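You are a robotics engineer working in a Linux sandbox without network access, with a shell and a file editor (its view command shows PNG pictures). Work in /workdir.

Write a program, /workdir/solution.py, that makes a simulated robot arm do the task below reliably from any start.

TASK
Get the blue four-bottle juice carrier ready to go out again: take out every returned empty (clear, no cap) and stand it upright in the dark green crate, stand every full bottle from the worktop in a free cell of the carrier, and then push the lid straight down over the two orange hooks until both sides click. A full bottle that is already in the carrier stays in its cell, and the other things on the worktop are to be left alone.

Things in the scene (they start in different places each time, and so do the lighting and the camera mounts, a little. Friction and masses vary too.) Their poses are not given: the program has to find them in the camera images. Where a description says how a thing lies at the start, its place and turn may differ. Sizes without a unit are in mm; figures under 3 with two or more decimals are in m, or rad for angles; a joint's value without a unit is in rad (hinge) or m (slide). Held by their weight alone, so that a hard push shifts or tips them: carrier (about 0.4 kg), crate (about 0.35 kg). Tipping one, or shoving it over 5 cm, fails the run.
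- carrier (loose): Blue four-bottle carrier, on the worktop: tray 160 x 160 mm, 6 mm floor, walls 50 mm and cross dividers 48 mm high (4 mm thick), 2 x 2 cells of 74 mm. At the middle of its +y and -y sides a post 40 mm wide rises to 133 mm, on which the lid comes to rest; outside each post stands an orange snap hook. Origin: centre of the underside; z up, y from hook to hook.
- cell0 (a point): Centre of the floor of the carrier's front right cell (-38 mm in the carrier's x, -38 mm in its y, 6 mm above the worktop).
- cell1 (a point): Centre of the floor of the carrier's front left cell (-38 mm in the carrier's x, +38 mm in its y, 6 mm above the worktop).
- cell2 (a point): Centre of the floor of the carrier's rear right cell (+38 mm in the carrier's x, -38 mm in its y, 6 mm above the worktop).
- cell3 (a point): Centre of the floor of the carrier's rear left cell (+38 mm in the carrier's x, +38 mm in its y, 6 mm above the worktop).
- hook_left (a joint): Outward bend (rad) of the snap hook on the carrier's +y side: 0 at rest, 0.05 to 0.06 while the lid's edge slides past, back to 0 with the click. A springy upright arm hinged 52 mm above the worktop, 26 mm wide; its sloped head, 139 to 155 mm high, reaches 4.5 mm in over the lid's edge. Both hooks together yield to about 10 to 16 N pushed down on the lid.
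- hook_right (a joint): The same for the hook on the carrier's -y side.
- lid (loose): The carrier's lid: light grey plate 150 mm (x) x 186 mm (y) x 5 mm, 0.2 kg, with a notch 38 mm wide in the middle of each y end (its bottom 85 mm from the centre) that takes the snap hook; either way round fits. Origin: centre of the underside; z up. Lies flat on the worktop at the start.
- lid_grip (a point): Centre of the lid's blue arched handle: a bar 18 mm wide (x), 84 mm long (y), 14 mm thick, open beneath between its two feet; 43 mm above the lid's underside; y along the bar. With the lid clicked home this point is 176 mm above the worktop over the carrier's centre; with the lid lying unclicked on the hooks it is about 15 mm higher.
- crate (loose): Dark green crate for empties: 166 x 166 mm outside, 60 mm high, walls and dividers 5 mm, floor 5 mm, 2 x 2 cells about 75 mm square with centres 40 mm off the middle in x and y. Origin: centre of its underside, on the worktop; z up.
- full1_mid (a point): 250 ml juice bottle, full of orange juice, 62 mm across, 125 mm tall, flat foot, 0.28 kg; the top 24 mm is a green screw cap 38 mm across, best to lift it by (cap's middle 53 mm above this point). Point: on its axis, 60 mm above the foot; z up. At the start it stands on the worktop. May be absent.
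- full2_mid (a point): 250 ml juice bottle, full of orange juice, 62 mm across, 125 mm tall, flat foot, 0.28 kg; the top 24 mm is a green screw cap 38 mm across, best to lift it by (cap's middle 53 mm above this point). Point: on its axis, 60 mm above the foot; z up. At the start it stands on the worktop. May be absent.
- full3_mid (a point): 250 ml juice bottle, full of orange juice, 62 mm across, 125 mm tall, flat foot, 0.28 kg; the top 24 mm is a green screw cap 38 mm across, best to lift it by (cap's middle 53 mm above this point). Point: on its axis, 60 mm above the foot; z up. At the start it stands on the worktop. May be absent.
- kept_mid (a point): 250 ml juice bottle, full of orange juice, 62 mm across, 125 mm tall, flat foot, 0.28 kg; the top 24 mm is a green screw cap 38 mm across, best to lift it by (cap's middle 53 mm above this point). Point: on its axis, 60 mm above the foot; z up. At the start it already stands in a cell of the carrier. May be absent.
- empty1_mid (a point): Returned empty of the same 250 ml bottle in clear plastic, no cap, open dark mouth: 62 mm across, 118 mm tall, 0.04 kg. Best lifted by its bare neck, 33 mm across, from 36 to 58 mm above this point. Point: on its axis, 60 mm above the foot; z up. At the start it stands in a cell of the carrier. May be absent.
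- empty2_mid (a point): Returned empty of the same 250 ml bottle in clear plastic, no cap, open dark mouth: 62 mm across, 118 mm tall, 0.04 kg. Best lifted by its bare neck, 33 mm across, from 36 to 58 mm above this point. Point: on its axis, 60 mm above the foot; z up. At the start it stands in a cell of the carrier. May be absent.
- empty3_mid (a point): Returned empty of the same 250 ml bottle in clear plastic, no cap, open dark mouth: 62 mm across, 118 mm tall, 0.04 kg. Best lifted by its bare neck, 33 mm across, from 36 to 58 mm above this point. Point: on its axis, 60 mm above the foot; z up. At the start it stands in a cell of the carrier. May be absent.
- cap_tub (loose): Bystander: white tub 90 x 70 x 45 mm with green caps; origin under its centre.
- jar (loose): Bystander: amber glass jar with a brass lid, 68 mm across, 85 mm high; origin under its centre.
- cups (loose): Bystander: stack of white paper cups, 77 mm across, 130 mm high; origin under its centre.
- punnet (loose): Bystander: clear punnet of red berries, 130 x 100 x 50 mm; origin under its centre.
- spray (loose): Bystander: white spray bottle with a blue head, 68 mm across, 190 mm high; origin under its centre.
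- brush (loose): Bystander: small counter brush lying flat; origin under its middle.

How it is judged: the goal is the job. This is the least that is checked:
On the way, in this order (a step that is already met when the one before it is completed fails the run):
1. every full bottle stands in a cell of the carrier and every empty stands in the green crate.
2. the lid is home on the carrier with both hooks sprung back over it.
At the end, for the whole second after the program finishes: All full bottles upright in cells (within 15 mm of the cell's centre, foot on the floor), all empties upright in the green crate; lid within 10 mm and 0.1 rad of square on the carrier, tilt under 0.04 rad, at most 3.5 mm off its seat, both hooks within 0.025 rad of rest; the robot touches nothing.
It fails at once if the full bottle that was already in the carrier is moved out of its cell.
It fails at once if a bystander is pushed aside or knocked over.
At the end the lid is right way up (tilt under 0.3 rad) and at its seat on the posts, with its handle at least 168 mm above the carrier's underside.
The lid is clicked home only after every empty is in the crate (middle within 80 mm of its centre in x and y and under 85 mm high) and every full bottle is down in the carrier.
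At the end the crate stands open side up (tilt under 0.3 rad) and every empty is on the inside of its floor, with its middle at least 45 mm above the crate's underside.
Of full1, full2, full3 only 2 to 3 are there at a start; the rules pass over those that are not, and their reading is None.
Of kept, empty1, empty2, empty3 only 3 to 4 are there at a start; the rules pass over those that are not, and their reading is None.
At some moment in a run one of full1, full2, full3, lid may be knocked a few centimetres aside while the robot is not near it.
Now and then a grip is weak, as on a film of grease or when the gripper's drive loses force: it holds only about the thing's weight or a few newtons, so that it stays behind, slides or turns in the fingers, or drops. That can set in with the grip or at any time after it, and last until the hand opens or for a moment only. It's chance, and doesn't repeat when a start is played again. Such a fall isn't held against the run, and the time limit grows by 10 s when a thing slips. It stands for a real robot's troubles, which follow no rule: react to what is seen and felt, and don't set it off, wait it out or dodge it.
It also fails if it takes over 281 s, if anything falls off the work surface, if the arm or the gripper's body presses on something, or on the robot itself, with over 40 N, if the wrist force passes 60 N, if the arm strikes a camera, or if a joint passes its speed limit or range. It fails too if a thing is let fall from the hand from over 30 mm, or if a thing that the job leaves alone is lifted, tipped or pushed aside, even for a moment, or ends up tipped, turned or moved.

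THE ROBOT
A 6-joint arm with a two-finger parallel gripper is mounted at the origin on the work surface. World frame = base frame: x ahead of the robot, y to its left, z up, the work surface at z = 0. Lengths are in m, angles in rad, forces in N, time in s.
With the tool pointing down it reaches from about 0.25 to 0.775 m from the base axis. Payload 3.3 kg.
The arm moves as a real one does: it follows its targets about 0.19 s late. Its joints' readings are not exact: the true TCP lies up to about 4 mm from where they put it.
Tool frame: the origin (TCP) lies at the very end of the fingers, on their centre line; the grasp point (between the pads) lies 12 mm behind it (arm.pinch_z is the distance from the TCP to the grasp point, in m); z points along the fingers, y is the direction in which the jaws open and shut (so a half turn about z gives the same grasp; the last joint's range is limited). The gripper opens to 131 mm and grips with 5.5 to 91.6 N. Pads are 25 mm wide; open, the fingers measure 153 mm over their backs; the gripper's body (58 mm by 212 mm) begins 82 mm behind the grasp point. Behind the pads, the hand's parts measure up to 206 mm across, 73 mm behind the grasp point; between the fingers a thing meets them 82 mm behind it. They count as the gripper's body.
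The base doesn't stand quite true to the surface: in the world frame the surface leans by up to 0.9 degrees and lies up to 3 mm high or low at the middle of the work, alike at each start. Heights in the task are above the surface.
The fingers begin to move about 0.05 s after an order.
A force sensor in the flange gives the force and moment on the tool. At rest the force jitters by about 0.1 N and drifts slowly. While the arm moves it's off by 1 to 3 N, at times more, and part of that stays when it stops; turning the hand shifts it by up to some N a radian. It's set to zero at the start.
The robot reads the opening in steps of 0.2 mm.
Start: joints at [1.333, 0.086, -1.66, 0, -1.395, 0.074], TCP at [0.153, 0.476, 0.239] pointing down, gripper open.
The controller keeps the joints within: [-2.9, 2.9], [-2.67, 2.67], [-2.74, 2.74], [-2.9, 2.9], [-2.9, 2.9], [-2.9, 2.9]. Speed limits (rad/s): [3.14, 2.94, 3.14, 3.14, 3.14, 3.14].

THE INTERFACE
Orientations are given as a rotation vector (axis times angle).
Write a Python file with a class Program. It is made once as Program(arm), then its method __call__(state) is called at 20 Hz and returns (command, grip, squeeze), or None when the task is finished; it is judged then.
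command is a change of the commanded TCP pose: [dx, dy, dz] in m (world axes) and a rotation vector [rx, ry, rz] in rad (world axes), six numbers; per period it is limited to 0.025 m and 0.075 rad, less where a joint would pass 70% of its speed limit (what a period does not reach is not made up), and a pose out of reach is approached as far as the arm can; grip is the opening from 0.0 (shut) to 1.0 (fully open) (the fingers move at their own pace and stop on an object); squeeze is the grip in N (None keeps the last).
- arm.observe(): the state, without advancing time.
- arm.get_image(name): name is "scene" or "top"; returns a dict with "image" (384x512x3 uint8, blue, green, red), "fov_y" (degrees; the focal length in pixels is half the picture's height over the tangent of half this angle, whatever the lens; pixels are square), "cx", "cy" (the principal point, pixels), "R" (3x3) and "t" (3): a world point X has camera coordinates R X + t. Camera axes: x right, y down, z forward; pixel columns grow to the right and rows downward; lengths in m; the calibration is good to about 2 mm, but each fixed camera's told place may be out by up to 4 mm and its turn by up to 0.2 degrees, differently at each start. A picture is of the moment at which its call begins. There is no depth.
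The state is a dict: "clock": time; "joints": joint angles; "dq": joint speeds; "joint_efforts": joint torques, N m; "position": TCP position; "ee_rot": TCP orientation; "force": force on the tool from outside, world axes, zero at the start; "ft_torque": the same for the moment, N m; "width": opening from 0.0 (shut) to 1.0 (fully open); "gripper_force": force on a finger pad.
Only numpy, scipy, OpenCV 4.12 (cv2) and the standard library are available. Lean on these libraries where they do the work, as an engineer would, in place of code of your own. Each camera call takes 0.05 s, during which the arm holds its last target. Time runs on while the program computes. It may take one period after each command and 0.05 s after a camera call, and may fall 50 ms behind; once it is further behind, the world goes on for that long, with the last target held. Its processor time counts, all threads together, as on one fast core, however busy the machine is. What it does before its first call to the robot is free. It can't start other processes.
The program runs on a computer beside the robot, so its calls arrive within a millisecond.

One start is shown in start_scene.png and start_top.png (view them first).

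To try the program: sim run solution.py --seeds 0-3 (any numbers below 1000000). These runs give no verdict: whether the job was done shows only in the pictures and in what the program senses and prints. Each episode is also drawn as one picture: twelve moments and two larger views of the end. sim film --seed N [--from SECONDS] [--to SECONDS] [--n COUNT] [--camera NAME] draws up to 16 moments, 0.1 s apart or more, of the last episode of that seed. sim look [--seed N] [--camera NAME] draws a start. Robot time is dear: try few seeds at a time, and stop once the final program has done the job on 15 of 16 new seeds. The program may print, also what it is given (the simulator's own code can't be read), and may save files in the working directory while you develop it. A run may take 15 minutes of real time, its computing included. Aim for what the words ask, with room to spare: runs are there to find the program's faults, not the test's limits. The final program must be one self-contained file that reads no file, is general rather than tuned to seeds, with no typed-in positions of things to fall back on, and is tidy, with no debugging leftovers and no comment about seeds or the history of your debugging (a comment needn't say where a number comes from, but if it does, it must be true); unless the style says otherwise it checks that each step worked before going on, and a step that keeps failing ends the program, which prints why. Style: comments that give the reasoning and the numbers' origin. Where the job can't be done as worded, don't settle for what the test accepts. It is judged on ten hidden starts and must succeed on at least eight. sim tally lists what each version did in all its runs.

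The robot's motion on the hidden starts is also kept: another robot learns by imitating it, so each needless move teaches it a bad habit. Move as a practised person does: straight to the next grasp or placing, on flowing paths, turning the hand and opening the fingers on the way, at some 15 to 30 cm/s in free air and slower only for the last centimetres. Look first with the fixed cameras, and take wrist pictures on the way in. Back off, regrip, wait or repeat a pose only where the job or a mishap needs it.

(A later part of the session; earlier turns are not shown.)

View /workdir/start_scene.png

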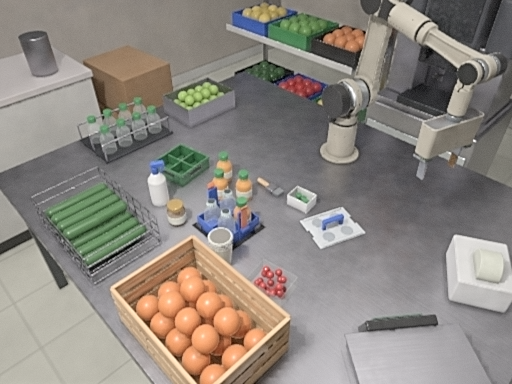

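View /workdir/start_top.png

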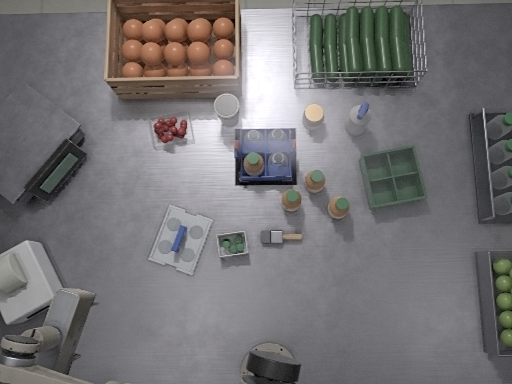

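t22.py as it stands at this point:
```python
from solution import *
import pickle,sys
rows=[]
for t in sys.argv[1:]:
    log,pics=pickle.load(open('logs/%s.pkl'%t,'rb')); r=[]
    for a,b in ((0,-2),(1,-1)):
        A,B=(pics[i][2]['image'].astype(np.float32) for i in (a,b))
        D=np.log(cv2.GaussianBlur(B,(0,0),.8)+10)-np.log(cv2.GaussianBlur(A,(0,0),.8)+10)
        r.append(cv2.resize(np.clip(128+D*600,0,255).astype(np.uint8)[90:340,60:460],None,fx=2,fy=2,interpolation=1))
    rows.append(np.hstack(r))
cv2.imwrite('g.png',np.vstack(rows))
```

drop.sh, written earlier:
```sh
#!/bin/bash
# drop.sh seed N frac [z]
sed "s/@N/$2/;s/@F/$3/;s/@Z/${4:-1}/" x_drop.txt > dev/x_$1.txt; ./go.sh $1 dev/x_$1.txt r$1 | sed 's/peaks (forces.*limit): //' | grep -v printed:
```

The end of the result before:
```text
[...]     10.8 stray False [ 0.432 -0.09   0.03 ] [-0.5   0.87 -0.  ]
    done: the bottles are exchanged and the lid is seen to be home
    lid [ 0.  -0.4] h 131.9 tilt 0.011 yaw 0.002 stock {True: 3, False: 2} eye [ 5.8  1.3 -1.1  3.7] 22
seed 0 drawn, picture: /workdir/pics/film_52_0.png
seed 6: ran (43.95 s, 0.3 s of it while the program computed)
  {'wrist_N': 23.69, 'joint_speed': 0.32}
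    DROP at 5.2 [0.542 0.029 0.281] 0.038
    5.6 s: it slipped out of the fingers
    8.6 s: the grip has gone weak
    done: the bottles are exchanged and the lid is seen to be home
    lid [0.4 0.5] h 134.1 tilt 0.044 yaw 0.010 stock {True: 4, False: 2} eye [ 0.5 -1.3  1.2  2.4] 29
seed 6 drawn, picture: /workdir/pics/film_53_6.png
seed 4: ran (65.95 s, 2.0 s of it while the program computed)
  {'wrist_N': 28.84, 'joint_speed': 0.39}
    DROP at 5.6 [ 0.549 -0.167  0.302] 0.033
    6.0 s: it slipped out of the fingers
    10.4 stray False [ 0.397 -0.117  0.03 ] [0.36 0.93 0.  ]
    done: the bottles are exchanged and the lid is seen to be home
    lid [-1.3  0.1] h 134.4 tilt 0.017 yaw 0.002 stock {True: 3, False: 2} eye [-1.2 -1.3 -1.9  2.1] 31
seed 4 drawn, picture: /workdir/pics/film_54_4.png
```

```bash
cd /workdir && python t22.py r0 r4 r6
```

View /workdir/g.png

```bash
cd /workdir && (./drop.sh 1 6 0.9 > o1 & ./drop.sh 8 1 0.0 1 > o2 & ./drop.sh 9 1 0.95 >o3 & ./drop.sh 10 5 0.5 >o4 & wait; cat o1 o2 o3 o4)
```

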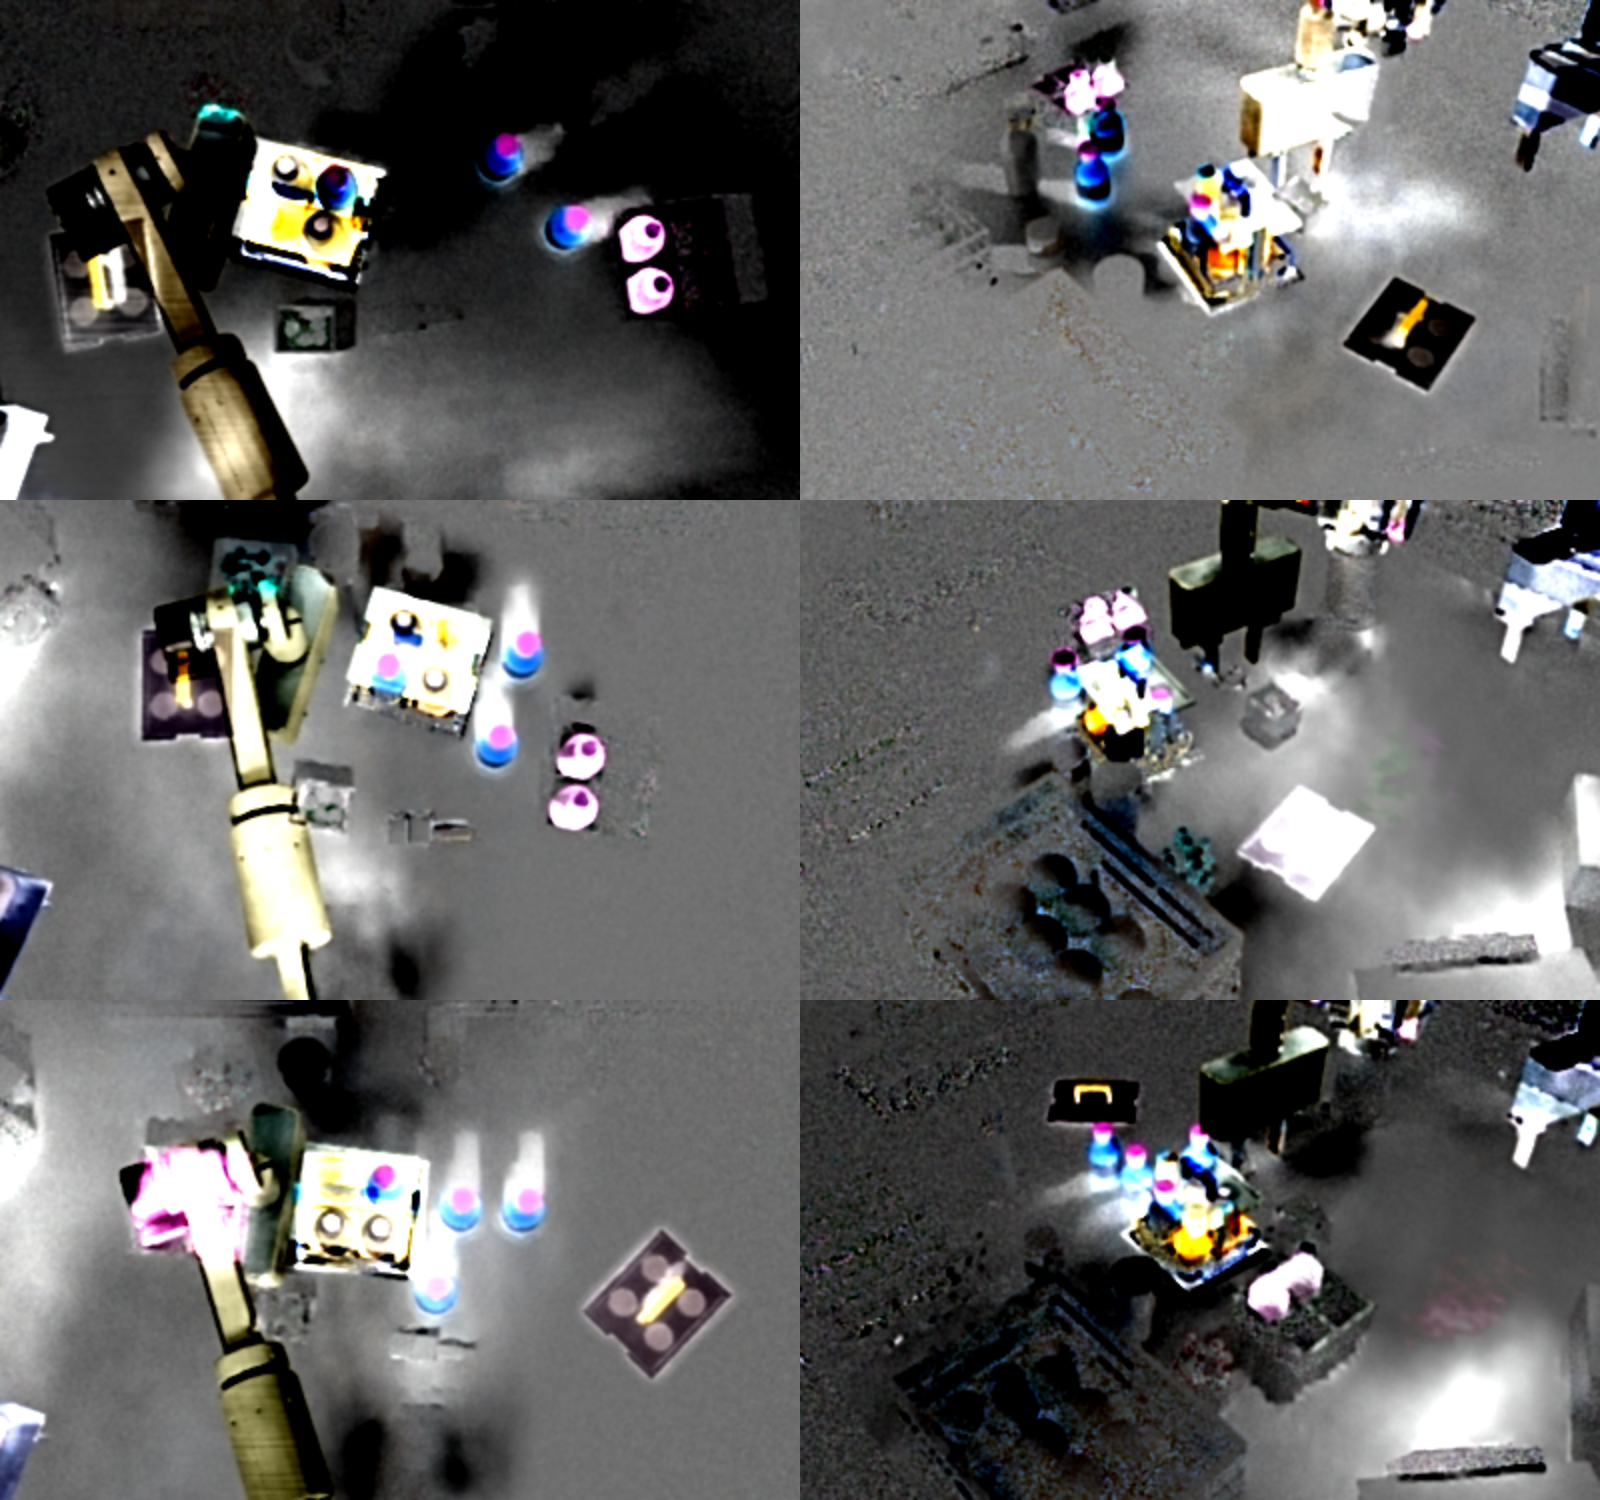

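```text
seed 1: ran (72.37 s, 0.07 s of it while the program computed)
  {'wrist_N': 12.14, 'joint_speed': 0.29}
    DROP at 37.4 [ 0.665 -0.022  0.289] 0.038
    37.7 s: it slipped out of the fingers
    41.2 s: met something on the way down
    44.7 s: met something on the way down
    48.2 s: met something on the way down
    51.7 s: met something on the way down
    55.2 s: met something on the way down
    58.7 s: met something on the way down
    62.2 s: met something on the way down
    65.7 s: met something on the way down
    69.2 s: met something on the way down
    giving up: too many mishaps
    lid [ -4.3 405.5] h 0.0 tilt 0.000 yaw -1.127 stock {True: 4, False: 3} eye [-1.4  7.7 -0.8  1.4] 39
seed 1 drawn, picture: /workdir/pics/film_57_1.png
seed 8: ran (5.97 s, 0.07 s of it while the program computed)
  {'wrist_N': 2.85, 'joint_speed': 0.22}
    DROP at 4.5 [ 0.652 -0.182  0.104] 0.038
    4.6 s: the grip has gone weak
    Traceback (most recent call last):
      File "/workdir/dev/d_r8.py", line 1603, in __call__
        if r is not None: r=_post(s,st,r)
                            ~~~~~^^^^^^^^
      File "/workdir/dev/d_r8.py", line 1631, in _post
        if s.n<=4: return r[0],(s.held_width+.006)/.131,r[2]
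                                ~~~~~~~~~~~~^~~~~
    TypeError: unsupported operand type(s) for +: 'NoneType' and 'float'
    
    lid [-195.1 -217. ] h 0.0 tilt 0.000 yaw 0.656 stock {True: 3, False: 2} eye [ 1.7 -0.3 -1.3  1.1] 11
seed 8 drawn, picture: /workdir/pics/film_56_8.png
seed 9: ran (53.36 s, 0.26 s of it while the program computed)
  {'wrist_N': 26.66, 'joint_speed': 0.3}
    DROP at 6.6 [0.561 0.383 0.261] 0.033
    6.9 s: it slipped out of the fingers
    done: the bottles are exchanged and the lid is seen to be home
    lid [ 1.2 -0.1] h 130.3 tilt 0.016 yaw 0.005 stock {True: 4, False: 3} eye [ 6.   1.4 -2.6  3.2] 37
seed 9 drawn, picture: /workdir/pics/film_55_9.png
seed 10: ran (78.23 s, 2.92 s of it while the program computed)
  {'wrist_N': 29.45, 'joint_speed': 0.39}
    10.7 s: the grip has gone weak
    DROP at 31.1 [0.588 0.011 0.282] 0.038
    31.5 s: it slipped out of the fingers
    35.5 stray True [0.709 0.099 0.031] [0.44 0.9  0.  ]
    38.5 s: met something on the way down
    42.9 stray True [0.709 0.102 0.031] [0.4  0.92 0.  ]
    63.8 s: the grip has gone weak
    done: the bottles are exchanged and the lid is seen to be home
    lid [-0.5  0.1] h 134.1 tilt 0.038 yaw -0.002 stock {True: 3, False: 3} eye [ 2.5 -0.9 -3.3  1.6] 35
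seed 10 drawn, picture: /workdir/pics/film_58_10.png
```

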